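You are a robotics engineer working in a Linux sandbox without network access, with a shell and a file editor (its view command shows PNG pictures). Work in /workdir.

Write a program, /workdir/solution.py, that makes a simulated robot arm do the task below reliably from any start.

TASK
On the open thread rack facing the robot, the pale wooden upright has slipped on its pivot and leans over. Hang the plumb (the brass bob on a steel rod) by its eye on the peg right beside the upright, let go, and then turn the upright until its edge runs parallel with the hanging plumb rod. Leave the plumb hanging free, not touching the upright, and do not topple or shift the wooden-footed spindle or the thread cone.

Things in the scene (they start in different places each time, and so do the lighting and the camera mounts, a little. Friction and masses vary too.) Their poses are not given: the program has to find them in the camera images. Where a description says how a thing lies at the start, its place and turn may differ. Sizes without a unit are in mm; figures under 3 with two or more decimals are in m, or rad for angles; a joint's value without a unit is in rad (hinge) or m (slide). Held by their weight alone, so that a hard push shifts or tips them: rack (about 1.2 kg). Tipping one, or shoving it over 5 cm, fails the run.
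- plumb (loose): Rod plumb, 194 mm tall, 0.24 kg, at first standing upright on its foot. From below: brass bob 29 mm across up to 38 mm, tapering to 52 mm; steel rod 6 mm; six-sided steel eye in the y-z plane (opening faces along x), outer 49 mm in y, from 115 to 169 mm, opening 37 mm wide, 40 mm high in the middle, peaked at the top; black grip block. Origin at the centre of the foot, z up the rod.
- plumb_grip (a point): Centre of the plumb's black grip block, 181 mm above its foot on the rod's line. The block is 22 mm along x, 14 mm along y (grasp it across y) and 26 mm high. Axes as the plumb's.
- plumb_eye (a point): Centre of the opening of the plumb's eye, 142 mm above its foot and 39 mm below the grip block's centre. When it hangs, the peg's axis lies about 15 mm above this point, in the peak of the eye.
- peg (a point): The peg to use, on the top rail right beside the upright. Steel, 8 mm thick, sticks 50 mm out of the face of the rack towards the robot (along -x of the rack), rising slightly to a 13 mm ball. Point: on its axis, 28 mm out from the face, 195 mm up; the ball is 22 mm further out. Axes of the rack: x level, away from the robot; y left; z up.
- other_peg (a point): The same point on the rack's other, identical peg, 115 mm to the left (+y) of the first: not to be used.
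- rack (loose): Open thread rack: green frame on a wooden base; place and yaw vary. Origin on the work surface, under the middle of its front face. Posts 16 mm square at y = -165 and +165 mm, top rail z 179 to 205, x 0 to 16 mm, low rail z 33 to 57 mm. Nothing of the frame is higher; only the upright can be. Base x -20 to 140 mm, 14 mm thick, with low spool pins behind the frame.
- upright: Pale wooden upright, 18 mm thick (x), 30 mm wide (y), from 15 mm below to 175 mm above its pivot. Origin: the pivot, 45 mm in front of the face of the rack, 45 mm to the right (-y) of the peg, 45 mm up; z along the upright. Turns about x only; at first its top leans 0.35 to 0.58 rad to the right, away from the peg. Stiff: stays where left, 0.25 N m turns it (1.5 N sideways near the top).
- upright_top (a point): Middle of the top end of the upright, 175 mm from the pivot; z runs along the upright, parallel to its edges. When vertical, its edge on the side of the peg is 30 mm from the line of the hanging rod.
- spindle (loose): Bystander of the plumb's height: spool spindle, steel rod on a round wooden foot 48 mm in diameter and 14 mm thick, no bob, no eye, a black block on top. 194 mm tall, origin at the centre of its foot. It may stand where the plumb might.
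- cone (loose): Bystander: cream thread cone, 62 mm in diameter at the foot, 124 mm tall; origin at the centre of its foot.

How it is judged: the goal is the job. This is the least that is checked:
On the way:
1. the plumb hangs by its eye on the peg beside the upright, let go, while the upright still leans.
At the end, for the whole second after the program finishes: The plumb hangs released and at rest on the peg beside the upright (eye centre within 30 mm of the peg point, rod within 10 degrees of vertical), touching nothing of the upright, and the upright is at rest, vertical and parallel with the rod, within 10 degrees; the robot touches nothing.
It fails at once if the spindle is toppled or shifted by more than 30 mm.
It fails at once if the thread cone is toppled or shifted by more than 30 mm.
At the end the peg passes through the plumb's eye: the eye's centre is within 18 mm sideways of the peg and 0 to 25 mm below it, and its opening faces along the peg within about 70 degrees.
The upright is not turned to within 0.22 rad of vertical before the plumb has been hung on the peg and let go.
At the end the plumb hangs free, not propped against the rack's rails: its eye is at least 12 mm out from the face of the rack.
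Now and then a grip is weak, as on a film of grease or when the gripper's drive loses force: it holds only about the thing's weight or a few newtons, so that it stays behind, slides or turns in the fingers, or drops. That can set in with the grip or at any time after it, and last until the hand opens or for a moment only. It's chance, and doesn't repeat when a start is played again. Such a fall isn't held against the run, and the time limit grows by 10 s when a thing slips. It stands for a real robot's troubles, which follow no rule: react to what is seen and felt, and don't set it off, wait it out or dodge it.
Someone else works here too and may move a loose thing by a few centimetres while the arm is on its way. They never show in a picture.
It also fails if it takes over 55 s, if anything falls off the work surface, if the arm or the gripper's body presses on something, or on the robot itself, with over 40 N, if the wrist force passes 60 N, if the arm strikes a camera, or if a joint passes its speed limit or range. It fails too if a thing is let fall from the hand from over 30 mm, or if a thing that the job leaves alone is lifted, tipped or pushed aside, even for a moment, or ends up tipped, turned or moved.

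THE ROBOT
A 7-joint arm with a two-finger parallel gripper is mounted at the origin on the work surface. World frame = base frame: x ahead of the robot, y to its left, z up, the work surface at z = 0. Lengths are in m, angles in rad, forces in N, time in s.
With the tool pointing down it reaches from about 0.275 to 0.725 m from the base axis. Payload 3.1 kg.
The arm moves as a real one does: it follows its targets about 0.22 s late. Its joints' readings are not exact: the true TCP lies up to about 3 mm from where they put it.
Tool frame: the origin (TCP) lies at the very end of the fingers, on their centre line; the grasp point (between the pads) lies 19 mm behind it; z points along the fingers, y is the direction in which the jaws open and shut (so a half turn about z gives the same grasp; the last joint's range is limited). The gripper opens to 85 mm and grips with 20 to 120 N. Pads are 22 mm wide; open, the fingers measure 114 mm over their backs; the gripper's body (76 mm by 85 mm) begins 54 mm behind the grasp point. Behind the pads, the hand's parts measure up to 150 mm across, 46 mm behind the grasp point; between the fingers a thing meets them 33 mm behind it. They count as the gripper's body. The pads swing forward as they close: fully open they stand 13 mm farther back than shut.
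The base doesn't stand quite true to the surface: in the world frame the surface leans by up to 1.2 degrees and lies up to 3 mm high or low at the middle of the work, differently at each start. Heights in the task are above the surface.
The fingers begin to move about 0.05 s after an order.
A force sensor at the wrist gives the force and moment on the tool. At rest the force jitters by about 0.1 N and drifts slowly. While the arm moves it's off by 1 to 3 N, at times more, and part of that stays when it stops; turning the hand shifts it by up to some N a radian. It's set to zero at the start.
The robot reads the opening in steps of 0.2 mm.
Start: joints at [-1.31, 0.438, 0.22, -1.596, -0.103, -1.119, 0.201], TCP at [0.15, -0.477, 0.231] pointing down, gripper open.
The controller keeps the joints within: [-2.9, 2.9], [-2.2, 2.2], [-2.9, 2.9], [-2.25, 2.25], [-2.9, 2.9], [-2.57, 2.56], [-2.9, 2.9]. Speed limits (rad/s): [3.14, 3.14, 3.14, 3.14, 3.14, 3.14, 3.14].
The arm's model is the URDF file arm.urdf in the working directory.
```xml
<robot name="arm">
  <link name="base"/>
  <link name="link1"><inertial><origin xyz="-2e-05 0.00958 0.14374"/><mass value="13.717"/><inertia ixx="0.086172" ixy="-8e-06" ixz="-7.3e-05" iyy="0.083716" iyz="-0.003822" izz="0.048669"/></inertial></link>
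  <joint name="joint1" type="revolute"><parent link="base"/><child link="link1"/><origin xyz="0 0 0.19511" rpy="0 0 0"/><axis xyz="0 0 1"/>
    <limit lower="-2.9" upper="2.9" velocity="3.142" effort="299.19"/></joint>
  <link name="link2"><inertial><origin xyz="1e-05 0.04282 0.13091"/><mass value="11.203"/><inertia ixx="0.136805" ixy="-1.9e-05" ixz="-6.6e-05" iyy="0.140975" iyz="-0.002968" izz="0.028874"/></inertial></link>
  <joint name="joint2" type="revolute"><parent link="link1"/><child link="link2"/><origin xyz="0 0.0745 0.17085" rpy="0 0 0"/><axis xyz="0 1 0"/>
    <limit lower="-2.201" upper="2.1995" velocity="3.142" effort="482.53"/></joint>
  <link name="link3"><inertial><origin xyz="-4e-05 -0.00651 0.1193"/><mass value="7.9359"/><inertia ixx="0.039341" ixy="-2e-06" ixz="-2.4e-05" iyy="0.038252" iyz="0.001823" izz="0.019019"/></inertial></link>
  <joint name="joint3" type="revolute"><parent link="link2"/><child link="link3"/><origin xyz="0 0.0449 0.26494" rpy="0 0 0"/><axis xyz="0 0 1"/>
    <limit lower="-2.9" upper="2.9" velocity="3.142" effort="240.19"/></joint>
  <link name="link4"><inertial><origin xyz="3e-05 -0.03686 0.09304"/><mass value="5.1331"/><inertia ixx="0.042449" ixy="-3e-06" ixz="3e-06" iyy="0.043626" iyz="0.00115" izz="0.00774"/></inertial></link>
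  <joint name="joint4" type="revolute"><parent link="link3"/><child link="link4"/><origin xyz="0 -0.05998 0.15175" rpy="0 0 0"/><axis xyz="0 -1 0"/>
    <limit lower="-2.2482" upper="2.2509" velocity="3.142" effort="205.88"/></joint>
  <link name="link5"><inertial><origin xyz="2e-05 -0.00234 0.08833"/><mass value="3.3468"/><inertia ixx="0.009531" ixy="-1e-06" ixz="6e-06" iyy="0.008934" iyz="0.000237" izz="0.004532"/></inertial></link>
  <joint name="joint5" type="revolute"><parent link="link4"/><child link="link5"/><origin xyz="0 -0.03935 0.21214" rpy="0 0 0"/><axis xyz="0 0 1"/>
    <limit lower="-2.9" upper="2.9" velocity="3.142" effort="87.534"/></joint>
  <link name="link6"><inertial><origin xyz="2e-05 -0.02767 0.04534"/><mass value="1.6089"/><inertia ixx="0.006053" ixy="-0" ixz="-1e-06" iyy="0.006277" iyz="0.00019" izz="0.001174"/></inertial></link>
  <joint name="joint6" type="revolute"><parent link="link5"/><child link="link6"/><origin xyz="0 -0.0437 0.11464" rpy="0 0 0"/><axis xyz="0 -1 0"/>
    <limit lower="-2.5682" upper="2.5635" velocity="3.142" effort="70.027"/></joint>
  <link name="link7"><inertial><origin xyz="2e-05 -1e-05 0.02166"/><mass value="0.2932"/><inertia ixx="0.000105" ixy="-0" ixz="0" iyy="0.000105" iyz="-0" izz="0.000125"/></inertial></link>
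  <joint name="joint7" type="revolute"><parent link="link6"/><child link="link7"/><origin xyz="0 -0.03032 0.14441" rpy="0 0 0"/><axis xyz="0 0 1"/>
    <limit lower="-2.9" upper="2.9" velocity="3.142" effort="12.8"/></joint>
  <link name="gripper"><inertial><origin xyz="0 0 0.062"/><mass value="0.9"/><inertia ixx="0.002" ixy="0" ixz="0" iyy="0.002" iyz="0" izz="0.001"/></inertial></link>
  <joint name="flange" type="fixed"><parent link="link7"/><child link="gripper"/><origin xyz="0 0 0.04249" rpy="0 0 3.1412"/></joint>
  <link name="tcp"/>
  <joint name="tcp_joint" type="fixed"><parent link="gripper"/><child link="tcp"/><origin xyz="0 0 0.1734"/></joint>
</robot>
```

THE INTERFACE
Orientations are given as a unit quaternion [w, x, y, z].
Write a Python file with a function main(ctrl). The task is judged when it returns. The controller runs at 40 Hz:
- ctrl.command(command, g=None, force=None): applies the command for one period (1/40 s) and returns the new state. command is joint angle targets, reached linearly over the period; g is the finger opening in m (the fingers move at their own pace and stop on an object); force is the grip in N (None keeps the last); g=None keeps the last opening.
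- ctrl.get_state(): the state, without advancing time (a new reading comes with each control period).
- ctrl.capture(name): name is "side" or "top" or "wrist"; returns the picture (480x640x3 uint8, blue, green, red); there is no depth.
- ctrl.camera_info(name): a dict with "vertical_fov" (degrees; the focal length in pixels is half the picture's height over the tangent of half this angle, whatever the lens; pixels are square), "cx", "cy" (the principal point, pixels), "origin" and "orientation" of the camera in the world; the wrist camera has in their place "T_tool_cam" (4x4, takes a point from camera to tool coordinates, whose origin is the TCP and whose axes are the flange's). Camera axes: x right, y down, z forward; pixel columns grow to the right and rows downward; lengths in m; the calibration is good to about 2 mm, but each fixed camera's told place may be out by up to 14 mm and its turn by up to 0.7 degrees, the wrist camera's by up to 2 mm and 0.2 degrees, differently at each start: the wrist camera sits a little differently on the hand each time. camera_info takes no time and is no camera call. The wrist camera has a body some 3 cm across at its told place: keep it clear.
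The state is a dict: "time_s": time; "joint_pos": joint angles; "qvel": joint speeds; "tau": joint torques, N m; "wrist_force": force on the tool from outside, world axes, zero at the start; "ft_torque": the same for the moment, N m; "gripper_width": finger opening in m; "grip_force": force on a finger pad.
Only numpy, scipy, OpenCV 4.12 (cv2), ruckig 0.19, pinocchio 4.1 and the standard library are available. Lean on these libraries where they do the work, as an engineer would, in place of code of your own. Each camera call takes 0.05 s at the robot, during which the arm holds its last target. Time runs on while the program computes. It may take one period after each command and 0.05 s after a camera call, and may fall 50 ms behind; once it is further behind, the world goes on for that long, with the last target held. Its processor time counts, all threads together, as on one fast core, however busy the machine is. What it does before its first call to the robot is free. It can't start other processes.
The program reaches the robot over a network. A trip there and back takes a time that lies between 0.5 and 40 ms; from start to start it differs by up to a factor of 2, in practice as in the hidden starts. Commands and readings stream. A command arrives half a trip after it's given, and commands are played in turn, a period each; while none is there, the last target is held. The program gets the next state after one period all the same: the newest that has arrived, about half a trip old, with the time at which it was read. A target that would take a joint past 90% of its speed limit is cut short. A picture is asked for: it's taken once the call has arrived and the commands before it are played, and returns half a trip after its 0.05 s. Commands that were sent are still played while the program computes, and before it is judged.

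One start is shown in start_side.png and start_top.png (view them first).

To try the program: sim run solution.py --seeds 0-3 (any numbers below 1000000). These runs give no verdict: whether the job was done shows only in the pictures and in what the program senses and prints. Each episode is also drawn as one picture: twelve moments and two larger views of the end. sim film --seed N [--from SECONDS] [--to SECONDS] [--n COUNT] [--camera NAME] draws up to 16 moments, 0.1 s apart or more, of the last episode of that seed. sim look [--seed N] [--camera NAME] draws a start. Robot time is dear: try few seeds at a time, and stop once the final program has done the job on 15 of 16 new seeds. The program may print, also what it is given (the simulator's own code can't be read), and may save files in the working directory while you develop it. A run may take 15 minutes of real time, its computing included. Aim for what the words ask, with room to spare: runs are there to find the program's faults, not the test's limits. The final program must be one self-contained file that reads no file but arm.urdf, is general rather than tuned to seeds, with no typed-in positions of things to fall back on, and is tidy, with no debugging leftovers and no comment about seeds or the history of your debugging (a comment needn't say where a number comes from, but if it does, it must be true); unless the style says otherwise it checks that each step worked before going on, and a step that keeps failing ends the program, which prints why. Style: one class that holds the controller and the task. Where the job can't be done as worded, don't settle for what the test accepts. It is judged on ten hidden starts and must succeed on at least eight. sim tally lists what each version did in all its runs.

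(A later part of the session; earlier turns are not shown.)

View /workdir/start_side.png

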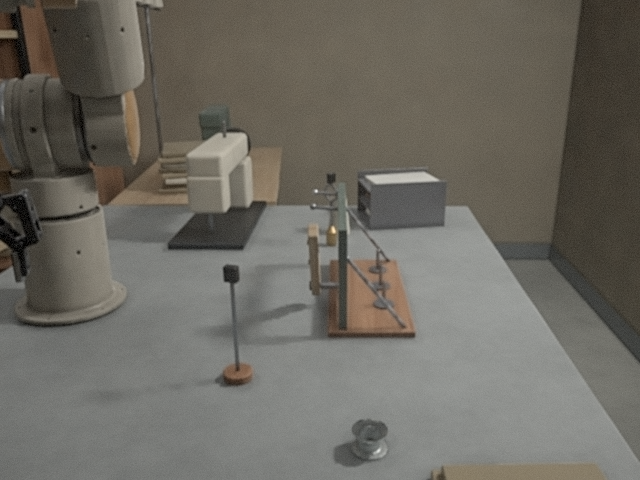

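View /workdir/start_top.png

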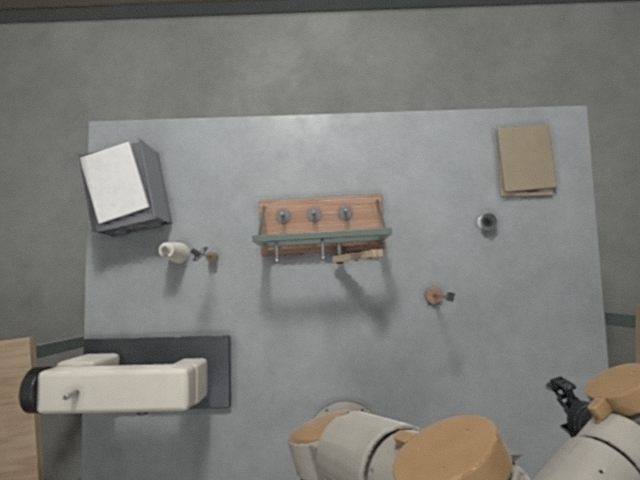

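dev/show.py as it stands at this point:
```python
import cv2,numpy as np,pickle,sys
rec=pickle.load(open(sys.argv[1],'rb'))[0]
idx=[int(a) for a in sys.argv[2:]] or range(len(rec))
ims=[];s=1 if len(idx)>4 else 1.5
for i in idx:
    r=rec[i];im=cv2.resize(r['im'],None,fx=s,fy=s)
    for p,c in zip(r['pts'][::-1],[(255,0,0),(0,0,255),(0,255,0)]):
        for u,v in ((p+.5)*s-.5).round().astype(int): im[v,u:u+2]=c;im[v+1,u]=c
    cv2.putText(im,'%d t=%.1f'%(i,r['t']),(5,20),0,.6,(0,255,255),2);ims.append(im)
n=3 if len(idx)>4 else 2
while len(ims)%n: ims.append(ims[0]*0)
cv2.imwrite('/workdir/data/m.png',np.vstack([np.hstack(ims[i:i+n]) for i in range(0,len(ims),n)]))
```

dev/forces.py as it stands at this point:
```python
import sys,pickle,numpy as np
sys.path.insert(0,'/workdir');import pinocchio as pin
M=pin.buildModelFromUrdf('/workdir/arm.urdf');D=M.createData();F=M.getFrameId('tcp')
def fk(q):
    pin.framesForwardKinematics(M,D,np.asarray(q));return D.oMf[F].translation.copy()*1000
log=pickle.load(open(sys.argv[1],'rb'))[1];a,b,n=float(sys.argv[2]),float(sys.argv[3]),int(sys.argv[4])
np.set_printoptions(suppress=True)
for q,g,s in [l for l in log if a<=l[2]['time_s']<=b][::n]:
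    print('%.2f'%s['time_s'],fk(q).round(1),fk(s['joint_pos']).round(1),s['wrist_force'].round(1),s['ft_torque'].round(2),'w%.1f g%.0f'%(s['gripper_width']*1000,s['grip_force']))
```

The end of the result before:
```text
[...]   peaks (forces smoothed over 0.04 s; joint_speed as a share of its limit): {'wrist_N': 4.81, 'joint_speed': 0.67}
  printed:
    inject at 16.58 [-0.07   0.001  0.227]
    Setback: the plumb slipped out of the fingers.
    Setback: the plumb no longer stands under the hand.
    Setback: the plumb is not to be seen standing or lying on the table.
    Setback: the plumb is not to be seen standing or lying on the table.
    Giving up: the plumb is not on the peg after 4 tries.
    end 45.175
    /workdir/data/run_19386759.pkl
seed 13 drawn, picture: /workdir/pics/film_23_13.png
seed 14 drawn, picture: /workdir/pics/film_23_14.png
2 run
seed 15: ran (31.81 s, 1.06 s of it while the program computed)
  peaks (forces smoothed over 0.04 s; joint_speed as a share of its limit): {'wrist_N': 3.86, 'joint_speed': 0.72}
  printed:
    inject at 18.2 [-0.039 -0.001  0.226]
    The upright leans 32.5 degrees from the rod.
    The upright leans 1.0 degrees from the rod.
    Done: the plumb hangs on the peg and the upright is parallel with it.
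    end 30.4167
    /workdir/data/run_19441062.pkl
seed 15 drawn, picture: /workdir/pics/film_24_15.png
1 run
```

```bash
cd /workdir; cat > dev/fits.py <<'E'
import sys,pickle
print('\n'.join(pickle.load(open(sys.argv[1],'rb'))[2][int(sys.argv[2]):int(sys.argv[3])]))
E
python3 dev/fits.py data/run_19317651.pkl 3 40; python3 dev/show.py data/run_19317651.pkl 5 6 7 8 9 12 13 14 19; cp data/m.png data/m2.png;  python3 - <<'E'
import pickle
for f in ('19317651','19392414','19386759'): print([(i,round(r['t'],1)) for i,r in enumerate(pickle.load(open('/workdir/data/run_%s.pkl'%f,'rb'))[0])])
E
```

View /workdir/data/m2.png

View /workdir/pics/film_23_13.png

```text
  t8.7 #4 plumb -0.0012 -0.0007 -0.0001 -0.0755 -0.0007 0.0001 br0.60 bl0.41 st0.28 0.03s
  t8.7 #4 plumb -0.0015 0.0009 -0.0002 -0.0261 -0.0009 -0.0007 br0.60 bl0.85 st0.53 0.02s
  t10.3 #5 plumb -0.0007 0.0004 -0.0002 0.0094 0.0000 0.0015 br0.72 bl0.63 st0.58 0.03s
  t11.4 #6 plumb 0.0005 0.0003 -0.0008 -0.0238 0.0006 0.0006 br0.68 bl0.48 st0.55 0.04s
  t12.1 #7 plumb 0.0002 0.0001 -0.0001 0.0005 -0.0002 0.0033 br0.66 bl1.00 st0.54 0.03s
  t13.1 #8 plumb 0.0014 -0.0000 -0.0002 0.0022 0.0259 0.0024 br0.71 bl0.43 st0.56 0.03s
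  t19.6 #9 plumb -0.0019 0.0005 -0.0004 0.2195 -0.0007 -0.0007 br0.57 bl0.78 st0.47 0.05s
  t19.6 #9 plumb -0.0018 0.0009 -0.0003 -0.0292 -0.0007 -0.0007 br0.62 bl0.78 st0.55 0.04s
  t21.2 #10 plumb -0.0002 0.0003 -0.0002 0.0146 0.0001 0.0012 br0.68 bl0.68 st0.60 0.05s
  t22.3 #11 plumb 0.0003 0.0004 -0.0008 -0.0415 0.0004 0.0003 br0.75 bl0.48 st0.50 0.04s
  t23.0 #12 plumb 0.0006 -0.0000 -0.0001 -0.0001 -0.0016 0.0025 br0.72 bl0.91 st0.56 0.05s
  t24.0 #13 plumb 0.0009 -0.0004 -0.0004 -0.0009 0.0220 0.0042 br0.71 bl0.57 st0.59 0.04s
  t30.4 #14 plumb -0.0011 0.0018 -0.0000 -0.0334 -0.0005 -0.0001 br0.70 bl0.30 st0.33 0.06s
  t30.4 #14 plumb -0.0017 0.0010 -0.0003 -0.0297 -0.0007 -0.0008 br0.57 bl0.78 st0.52 0.03s
  t31.9 #15 plumb -0.0003 0.0005 -0.0002 0.0121 -0.0001 0.0015 br0.72 bl0.71 st0.59 0.05s
  t33.0 #16 plumb 0.0003 0.0003 -0.0008 -0.0312 0.0004 0.0004 br0.71 bl0.48 st0.51 0.04s
  t33.7 #17 plumb 0.0004 0.0000 -0.0001 0.0001 -0.0013 0.0025 br0.66 bl0.91 st0.57 0.05s
  t34.7 #18 plumb 0.0013 0.0001 -0.0002 0.0023 0.0238 0.0020 br0.69 bl0.43 st0.59 0.04s
  t41.1 #19 plumb 0.0000 -0.0069 -0.0000 0.0937 0.0001 0.0000 br0.73 st0.44 0.05s
  t41.1 #19 plumb -0.0018 -0.0068 -0.0000 -0.0168 0.0001 0.0000 br0.81 st0.24 0.05s
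  t41.1 #19 plumb -0.0000 -0.0001 -0.0025 0.0181 -0.0001 -0.0216 br0.86 st0.38 0.04s
  t41.1 #19 plumb -0.0001 -0.0002 -0.0026 -0.0694 -0.0001 -0.0185 br0.86 st0.25 0.04s
  t41.1 #19 plumb 0.0000 0.0000 0.0000 0.0000 0.0000 0.0000  0.02s
  t41.1 #19 plumb 0.0000 0.0000 0.0000 0.0000 0.0000 0.0000  0.02s
  t41.1 #19 plumb 0.0000 -0.0010 0.0020 0.0337 0.0001 0.0151 bl0.24 0.04s
  t41.1 #19 plumb 0.0000 0.0000 0.0000 0.0000 0.0000 0.0000  0.03s
  t42.2 #20 plumb -0.0002 -0.0074 -0.0000 -0.0545 0.0000 0.0000 br0.76 st0.20 0.06s
  t42.2 #20 plumb -0.0021 -0.0073 -0.0000 -0.0160 0.0001 0.0000 br0.81 st0.26 0.05s
  t42.2 #20 plumb 0.0000 -0.0007 -0.0027 -0.0591 -0.0001 0.0025 br0.86 st0.33 0.05s
  t42.2 #20 plumb 0.0000 -0.0008 -0.0027 -0.0490 -0.0000 -0.0529 br0.83 st0.45 0.04s
  t42.2 #20 plumb 0.0000 0.0000 0.0000 0.0000 0.0000 0.0000  0.03s
  t42.2 #20 plumb 0.0000 0.0000 0.0000 0.0000 0.0000 0.0000  0.02s
  t42.2 #20 plumb -0.0000 -0.0006 -0.0008 0.0015 -0.0000 0.0103 bl0.06 0.06s
  t42.2 #20 plumb -0.0000 0.0010 -0.0000 0.0005 -0.0000 -0.0159 bl0.12 0.04s
  t44.1 #21 plumb -0.0016 0.0027 0.0000 0.0468 -0.0000 0.0001 br0.12 bl0.44 st0.01 0.05s
  t44.1 #21 plumb -0.0023 -0.0045 0.0000 -0.0283 0.0001 0.0000 br0.12 bl0.50 st0.01 0.05s
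  t44.1 #21 plumb -0.0002 0.0039 -0.0001 0.0517 0.0003 0.0546 br0.65 st0.57 0.04s
[(0, 0.1), (1, 0.2), (2, 3.2), (3, 6.0), (4, 8.7), (5, 10.3), (6, 11.4), (7, 12.1), (8, 13.1), (9, 19.6), (10, 21.2), (11, 22.3), (12, 23.0), (13, 24.0), (14, 30.4), (15, 31.9), (16, 33.0), (17, 33.7), (18, 34.7), (19, 41.1), (20, 42.2), (21, 44.1), (22, 46.4)]
[(0, 0.1), (1, 0.1), (2, 3.3), (3, 6.0), (4, 8.5), (5, 9.7), (6, 10.6), (7, 11.6), (8, 12.3), (9, 13.3), (10, 16.2), (11, 17.4), (12, 22.2), (13, 24.6), (14, 26.5), (15, 27.9), (16, 31.6), (17, 34.0), (18, 36.0), (19, 40.6), (20, 42.9), (21, 44.9), (22, 49.3)]
[(0, 0.1), (1, 0.1), (2, 2.9), (3, 5.5), (4, 8.1), (5, 9.6), (6, 10.6), (7, 11.3), (8, 12.3), (9, 15.0), (10, 16.2), (11, 20.9), (12, 23.3), (13, 25.1), (14, 28.2), (15, 30.5), (16, 31.8), (17, 33.6), (18, 35.5), (19, 38.1), (20, 39.9), (21, 41.7), (22, 43.7)]
```

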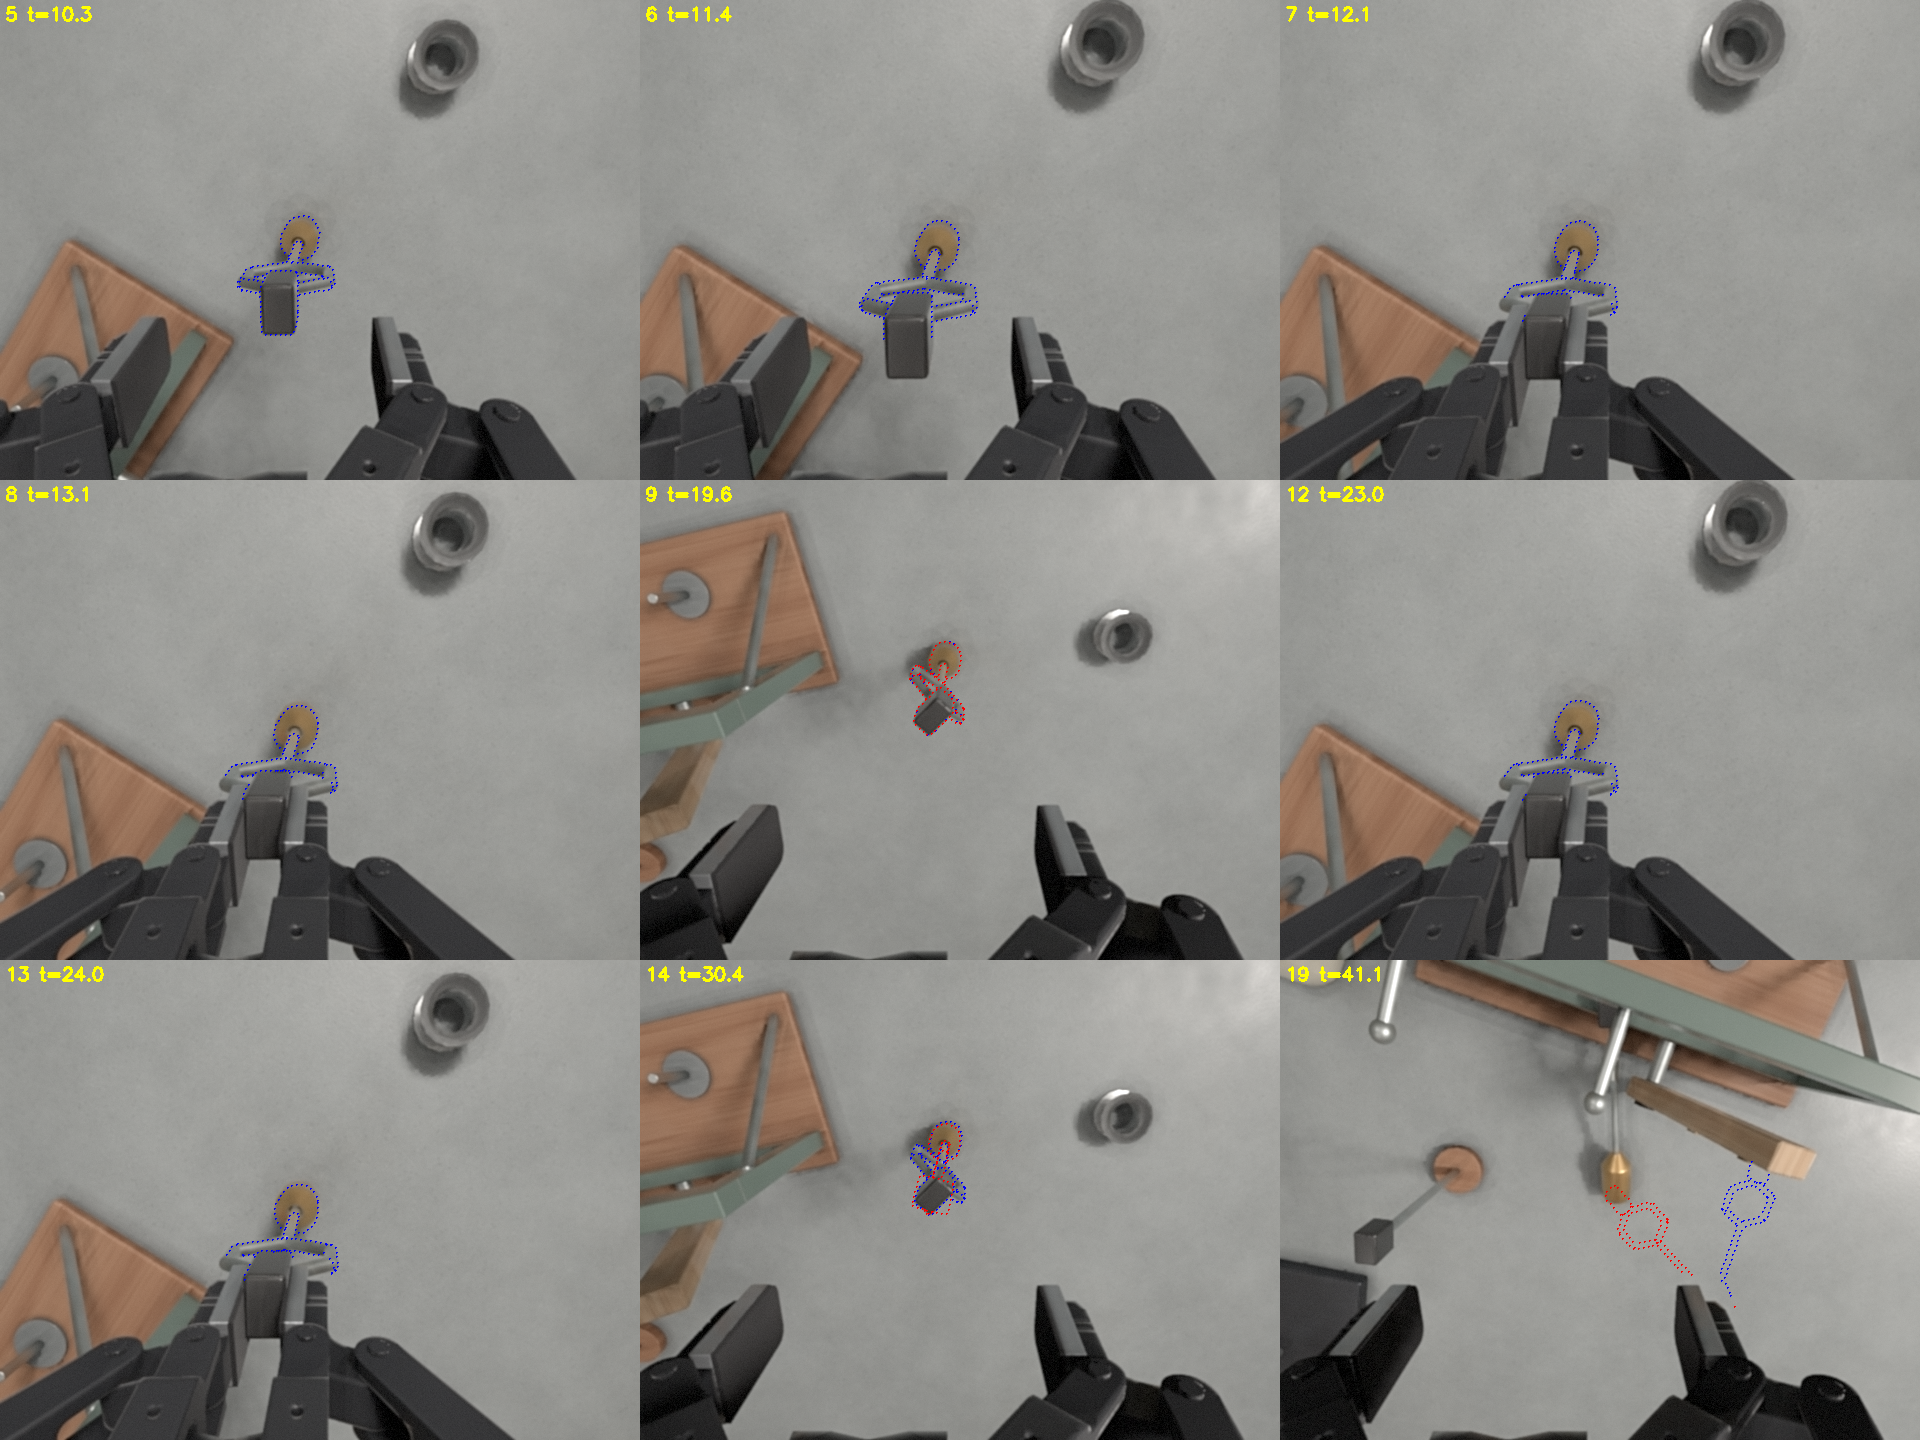

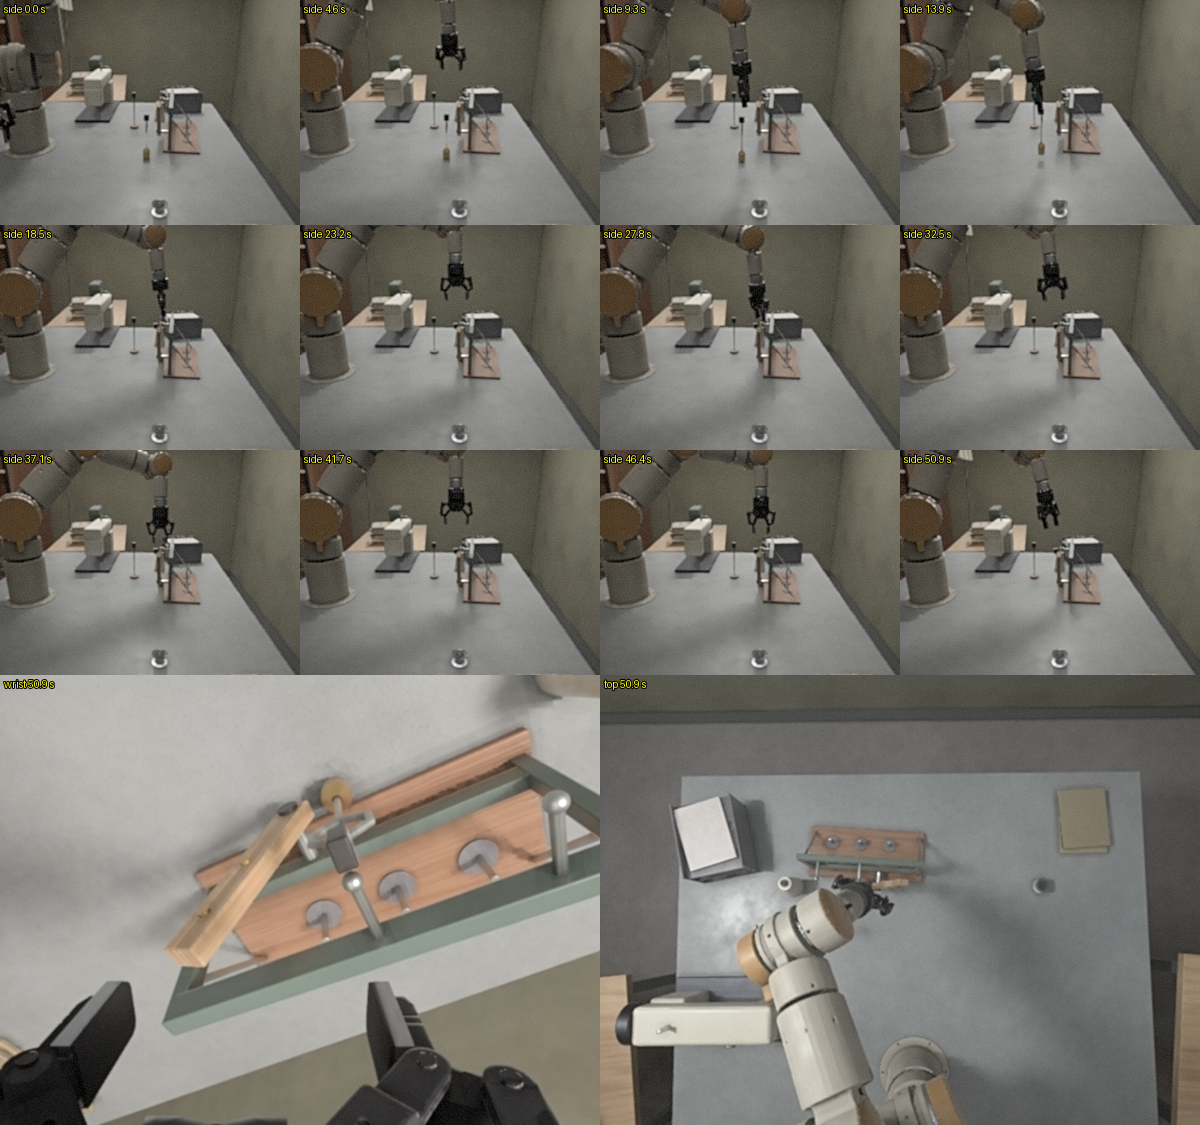

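```bash
cd /workdir; python3 dev/fits.py data/run_19392414.pkl 18 50;echo; python3 dev/fits.py data/run_19386759.pkl 16 40; python3 dev/show.py data/run_19386759.pkl 11 12 13 14; cp data/m.png data/m2.png; python3 dev/show.py data/run_19392414.pkl 12 13 14 15;  sim film --seed 12 --from 36.9 --to 38.5 --n 16; python3 dev/forces.py data/run_19317651.pkl 36.8 38 2
```

View /workdir/data/m.png

View /workdir/data/m2.png

```text
  t22.2 #12 plumb -0.0064 0.0005 -0.0001 -0.0969 0.0061 -0.0047 br0.52 bl0.12 st0.10 0.07s
  t22.2 #12 plumb 0.0059 0.0004 0.0001 -0.0135 -0.0061 0.0139 br0.23 bl0.12 st0.19 0.06s
  t24.6 #13 plumb -0.0007 -0.0005 -0.0000 -0.0007 -0.0000 -0.0000 br0.14 st0.08 0.04s
  t24.6 #13 plumb -0.0010 0.0010 -0.0000 -0.0066 0.0000 -0.0000 br0.14 st0.08 0.04s
  t24.6 #13 plumb 0.0000 -0.0009 -0.0009 -0.0108 -0.0000 -0.0008 br0.08 st0.18 0.04s
  t24.6 #13 plumb -0.0000 -0.0014 -0.0026 0.0071 -0.0000 0.0108 br0.27 bl0.50 st0.25 0.04s
  t24.6 #13 plumb -0.0035 -0.0057 -0.0001 -0.0049 0.0000 0.0001 bl0.29 st0.34 0.06s
  t24.6 #13 plumb 0.0014 -0.0052 -0.0001 -0.1399 0.0000 -0.0000 bl0.29 st0.23 0.05s
  t24.6 #13 plumb 0.0000 0.0038 0.0033 -0.0067 -0.0000 0.0118 br0.25 bl0.12 0.05s
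  t24.6 #13 plumb 0.0001 -0.0055 0.0031 0.0120 0.0000 -0.0020 br0.40 0.04s
  t24.6 #13 plumb 0.0000 0.0000 0.0000 -0.0000 -0.0000 0.0000  0.03s
  t24.6 #13 plumb -0.0000 0.0000 0.0000 0.0000 -0.0000 0.0000  0.03s
  t24.6 #13 plumb -0.0000 -0.0002 -0.0034 -0.0099 -0.0001 0.0019 bl0.25 st0.17 0.04s
  t24.6 #13 plumb 0.0000 0.0029 0.0024 0.0506 0.0001 0.0092 br0.06 bl0.12 st0.16 0.05s
  t26.5 #14 plumb -0.0038 -0.0022 -0.0001 0.0165 0.0000 -0.0003 br0.60 bl0.31 st0.56 0.05s
  t26.5 #14 plumb -0.0046 -0.0030 0.0000 -0.1570 -0.0003 -0.0001 br0.89 bl0.06 st0.53 0.05s
  t27.9 #15 plumb -0.0003 -0.0018 0.0001 0.0952 0.0000 -0.0001 br0.71 bl0.23 st0.26 0.05s
  t27.9 #15 plumb -0.0003 -0.0017 -0.0000 0.1482 -0.0003 -0.0000 br0.74 bl0.26 st0.25 0.04s
  t27.9 #15 plumb 0.0015 -0.0010 -0.0001 -0.0348 0.0001 -0.0002 br0.76 bl0.21 st0.26 0.05s
  t27.9 #15 plumb 0.0000 0.0006 -0.0077 0.0235 -0.0000 -0.0508 br0.45 st0.41 0.04s
  t27.9 #15 plumb 0.0000 0.0010 -0.0076 0.0240 -0.0001 0.0142 br0.38 st0.37 0.04s
  t27.9 #15 plumb -0.0000 -0.0000 -0.0000 0.0000 0.0000 -0.0000  0.03s
  t27.9 #15 plumb -0.0000 0.0000 -0.0000 0.0000 0.0000 0.0000  0.04s
  t27.9 #15 plumb 0.0000 0.0021 -0.0004 0.0187 -0.0001 -0.0411 br0.05 bl0.50 st0.22 0.06s
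  t27.9 #15 plumb 0.0001 -0.0032 0.0027 0.0035 0.0001 0.0070 br0.10 st0.31 0.04s
  t27.9 #15 plumb -0.0000 0.0000 -0.0000 -0.0000 -0.0000 -0.0000  0.03s
  t27.9 #15 plumb 0.0000 0.0000 0.0000 -0.0000 -0.0000 0.0000  0.03s
  t27.9 #15 plumb 0.0001 0.0029 -0.0001 0.0021 0.0002 -0.0363 br0.06 st0.25 0.05s
  t27.9 #15 plumb 0.0000 0.0014 -0.0003 0.0154 -0.0001 0.0107 st0.22 0.04s
  t31.6 #16 rack  0.6201 0.1480 -0.0013 -0.0669 0.0152 0.0045 0.4620 gr0.92 wo0.76 st0.61 0.11s
  t31.6 #16 plumb -0.0058 -0.0003 -0.0002 -0.0630 -0.0002 0.0038 br0.11 bl0.15 st0.17 0.06s
  t31.6 #16 plumb -0.0065 0.0000 -0.0001 -0.0609 0.0053 -0.0017 br0.59 bl0.11 st0.09 0.06s

  t20.9 #11 plumb 0.0027 0.0004 0.0002 -0.0198 0.0008 -0.0008 bl0.12 st0.10 0.06s
  t23.3 #12 plumb -0.0004 0.0001 0.0000 -0.0569 -0.0000 -0.0001 br0.94 bl0.25 st0.32 0.06s
  t23.3 #12 plumb 0.0006 -0.0001 -0.0000 -0.0404 0.0002 0.0001 br1.00 bl0.24 st0.28 0.04s
  t25.1 #13 plumb -0.0025 0.0011 -0.0001 0.0539 0.0002 -0.0001 br0.42 bl0.10 st0.24 0.05s
  t25.1 #13 plumb 0.0012 0.0024 -0.0000 -0.1199 -0.0002 -0.0002 br0.42 st0.30 0.05s
  t25.1 #13 plumb 0.0014 0.0025 -0.0002 0.0324 0.0003 0.0004 br0.48 bl0.07 st0.30 0.05s
  t25.1 #13 plumb 0.0000 0.0016 0.0010 0.0353 0.0000 0.0041 br0.31 0.04s
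  t25.1 #13 plumb 0.0000 0.0016 -0.0007 -0.0272 0.0000 -0.0013 br0.30 0.04s
  t28.2 #14 rack  0.6862 -0.0937 0.0003 0.1171 -0.0097 -0.0043 0.4100 gr0.85 wo0.62 st0.30 0.18s
  t28.2 #14 plumb 0.0021 0.0001 0.0001 -0.0288 -0.0030 -0.0192 br0.15 bl0.09 st0.14 0.05s
  t28.2 #14 plumb 0.0037 0.0008 0.0003 0.0448 0.0008 0.0093 br0.12 bl0.27 st0.14 0.05s
  t28.2 #14 plumb 0.0025 0.0004 0.0002 -0.0320 0.0007 -0.0016 bl0.12 st0.09 0.07s
  t30.5 #15 plumb 0.0006 0.0004 0.0001 0.1051 0.0003 -0.0000 br0.93 bl0.29 st0.11 0.04s
  t30.5 #15 plumb 0.0009 -0.0001 0.0000 -0.0999 0.0002 0.0001 br0.88 bl0.24 st0.27 0.04s
  t30.5 #15 plumb -0.0000 0.0029 0.0069 0.0045 -0.0001 -0.0089 br0.38 st0.32 0.04s
  t30.5 #15 plumb 0.0000 -0.0027 0.0069 -0.0121 -0.0001 0.0108 br0.41 st0.47 0.04s
  t31.8 #16 plumb 0.0010 0.0003 -0.0000 -0.0518 -0.0002 0.0000 br0.79 bl0.10 st0.37 0.04s
  t31.8 #16 plumb 0.0012 0.0005 -0.0000 0.1062 -0.0001 0.0000 br0.79 bl0.10 st0.29 0.04s
  t31.8 #16 plumb 0.0000 0.0001 0.0060 -0.0236 -0.0000 -0.0223 br0.43 st0.62 0.05s
  t31.8 #16 plumb 0.0000 -0.0002 0.0059 -0.0236 0.0000 -0.0112 br0.40 st0.38 0.05s
  t35.5 #18 plumb -0.0002 0.0029 -0.0000 -0.0279 -0.0001 -0.0000 br0.65 st0.05 0.04s
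  t35.5 #18 plumb 0.0026 0.0011 -0.0001 0.0112 0.0000 -0.0001 br0.77 st0.12 0.04s
  t35.5 #18 plumb 0.0001 -0.0015 0.0055 0.0235 0.0001 -0.0521 br0.55 st0.12 0.05s
  t35.5 #18 plumb 0.0002 -0.0004 0.0061 0.0077 -0.0000 -0.0542 br0.52 bl0.12 st0.25 0.05s
picture: /workdir/pics/part_1_12.png
36.81 [425.   52.9 200. ] [426.8  46.6 201.5] [-0.3  0.6 -1.9] [ 0.14  0.34 -0.  ] w12.6 g61
36.86 [427.   54.7 200. ] [425.7  48.2 201.1] [-0.4 -0.5 -2.6] [ 0.13  0.35 -0.02] w12.6 g61
36.91 [430.2  57.3 200. ] [425.1  49.2 200.8] [ 0.2 -0.7 -2.6] [ 0.1   0.33 -0.02] w12.6 g61
36.96 [434.3  60.8 200. ] [425.   50.2 200.7] [ 0.  -0.6 -2.7] [ 0.07  0.36 -0.04] w12.6 g61
37.01 [439.5  65.2 200. ] [425.   51.3 200.7] [-0.  -0.4 -2.2] [ 0.07  0.24 -0.01] w12.6 g61
37.06 [445.7  70.4 200. ] [425.3  52.6 200.9] [-1.6 -1.2 -1.9] [ 0.    0.58 -0.04] w12.6 g61
37.11 [452.5  76.  200. ] [428.3  55.1 201.3] [-0.7 -0.1 -2.2] [-0.    0.42 -0.03] w13.3 g38
37.16 [459.3  81.8 200. ] [433.1  58.8 201.8] [ 1.5 -0.5  0.2] [ 0.08  0.2  -0.03] w16.7 g0
37.21 [466.2  87.6 200. ] [437.6  62.6 201.8] [-0.2 -0.7 -0.1] [ 0.01  0.23 -0.03] w17.1 g0
37.26 [473.   93.3 200. ] [442.9  67.1 201.5] [ 0.4 -1.1  0.7] [ 0.07  0.2  -0.01] w17.1 g0
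37.31 [479.9  99.1 200. ] [448.5  72.1 201.2] [ 0.1 -0.9 -0.1] [ 0.04  0.21 -0.01] w17.1 g0
37.36 [486.6 104.7 200. ] [454.5  77.5 200.9] [ 1.1 -1.2 -0. ] [ 0.05  0.2  -0.01] w17.1 g0
37.41 [492.8 109.9 200. ] [460.8  83.  200.7] [-0.2 -0.7  0.5] [0.06 0.19 0.  ] w17.1 g0
37.46 [498.  114.3 200. ] [467.3  88.6 200.6] [ 1.  -1.5  0.6] [ 0.07  0.19 -0.01] w16.4 g0
37.51 [502.2 117.8 200. ] [474.   94.3 200.5] [ 0.4 -0.3 -0.4] [ 0.07  0.19 -0.01] w9.8 g0
37.56 [503.8 119.2 200. ] [480.5  99.9 200.4] [-0.4 -0.3 -0.9] [ 0.09  0.17 -0.01] w2.4 g0
37.61 [503.8 119.2 200. ] [486.7 105.1 200.2] [-0.5  0.2 -0.4] [ 0.08  0.18 -0.01] w0.0 g0
37.66 [503.8 119.2 200. ] [492.3 109.9 200.1] [0. 0. 0.] [ 0.1   0.16 -0.01] w0.0 g0
37.71 [503.8 119.2 200. ] [496.9 113.9 199.9] [-0.1  0.   0.7] [ 0.1   0.13 -0.01] w0.0 g0
37.76 [503.8 119.2 200. ] [499.8 116.5 199.6] [-0.2 -0.   0.6] [0.12 0.13 0.  ] w0.0 g0
37.81 [503.8 119.2 200. ] [501.2 117.8 199.5] [ 0.4 -0.8  0. ] [ 0.09  0.16 -0.  ] w0.0 g0
37.86 [503.8 119.2 200. ] [501.8 118.5 199.4] [-0.2 -0.9 -0.1] [ 0.07  0.18 -0.01] w0.0 g0
37.91 [503.8 119.2 200. ] [502.2 118.9 199.5] [ 0.3 -0.5 -0.6] [ 0.06  0.19 -0.01] w0.0 g0
37.96 [503.8 119.2 200. ] [502.6 119.2 199.7] [-0.2 -0.5  0.1] [ 0.06  0.19 -0.02] w0.0 g0
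```

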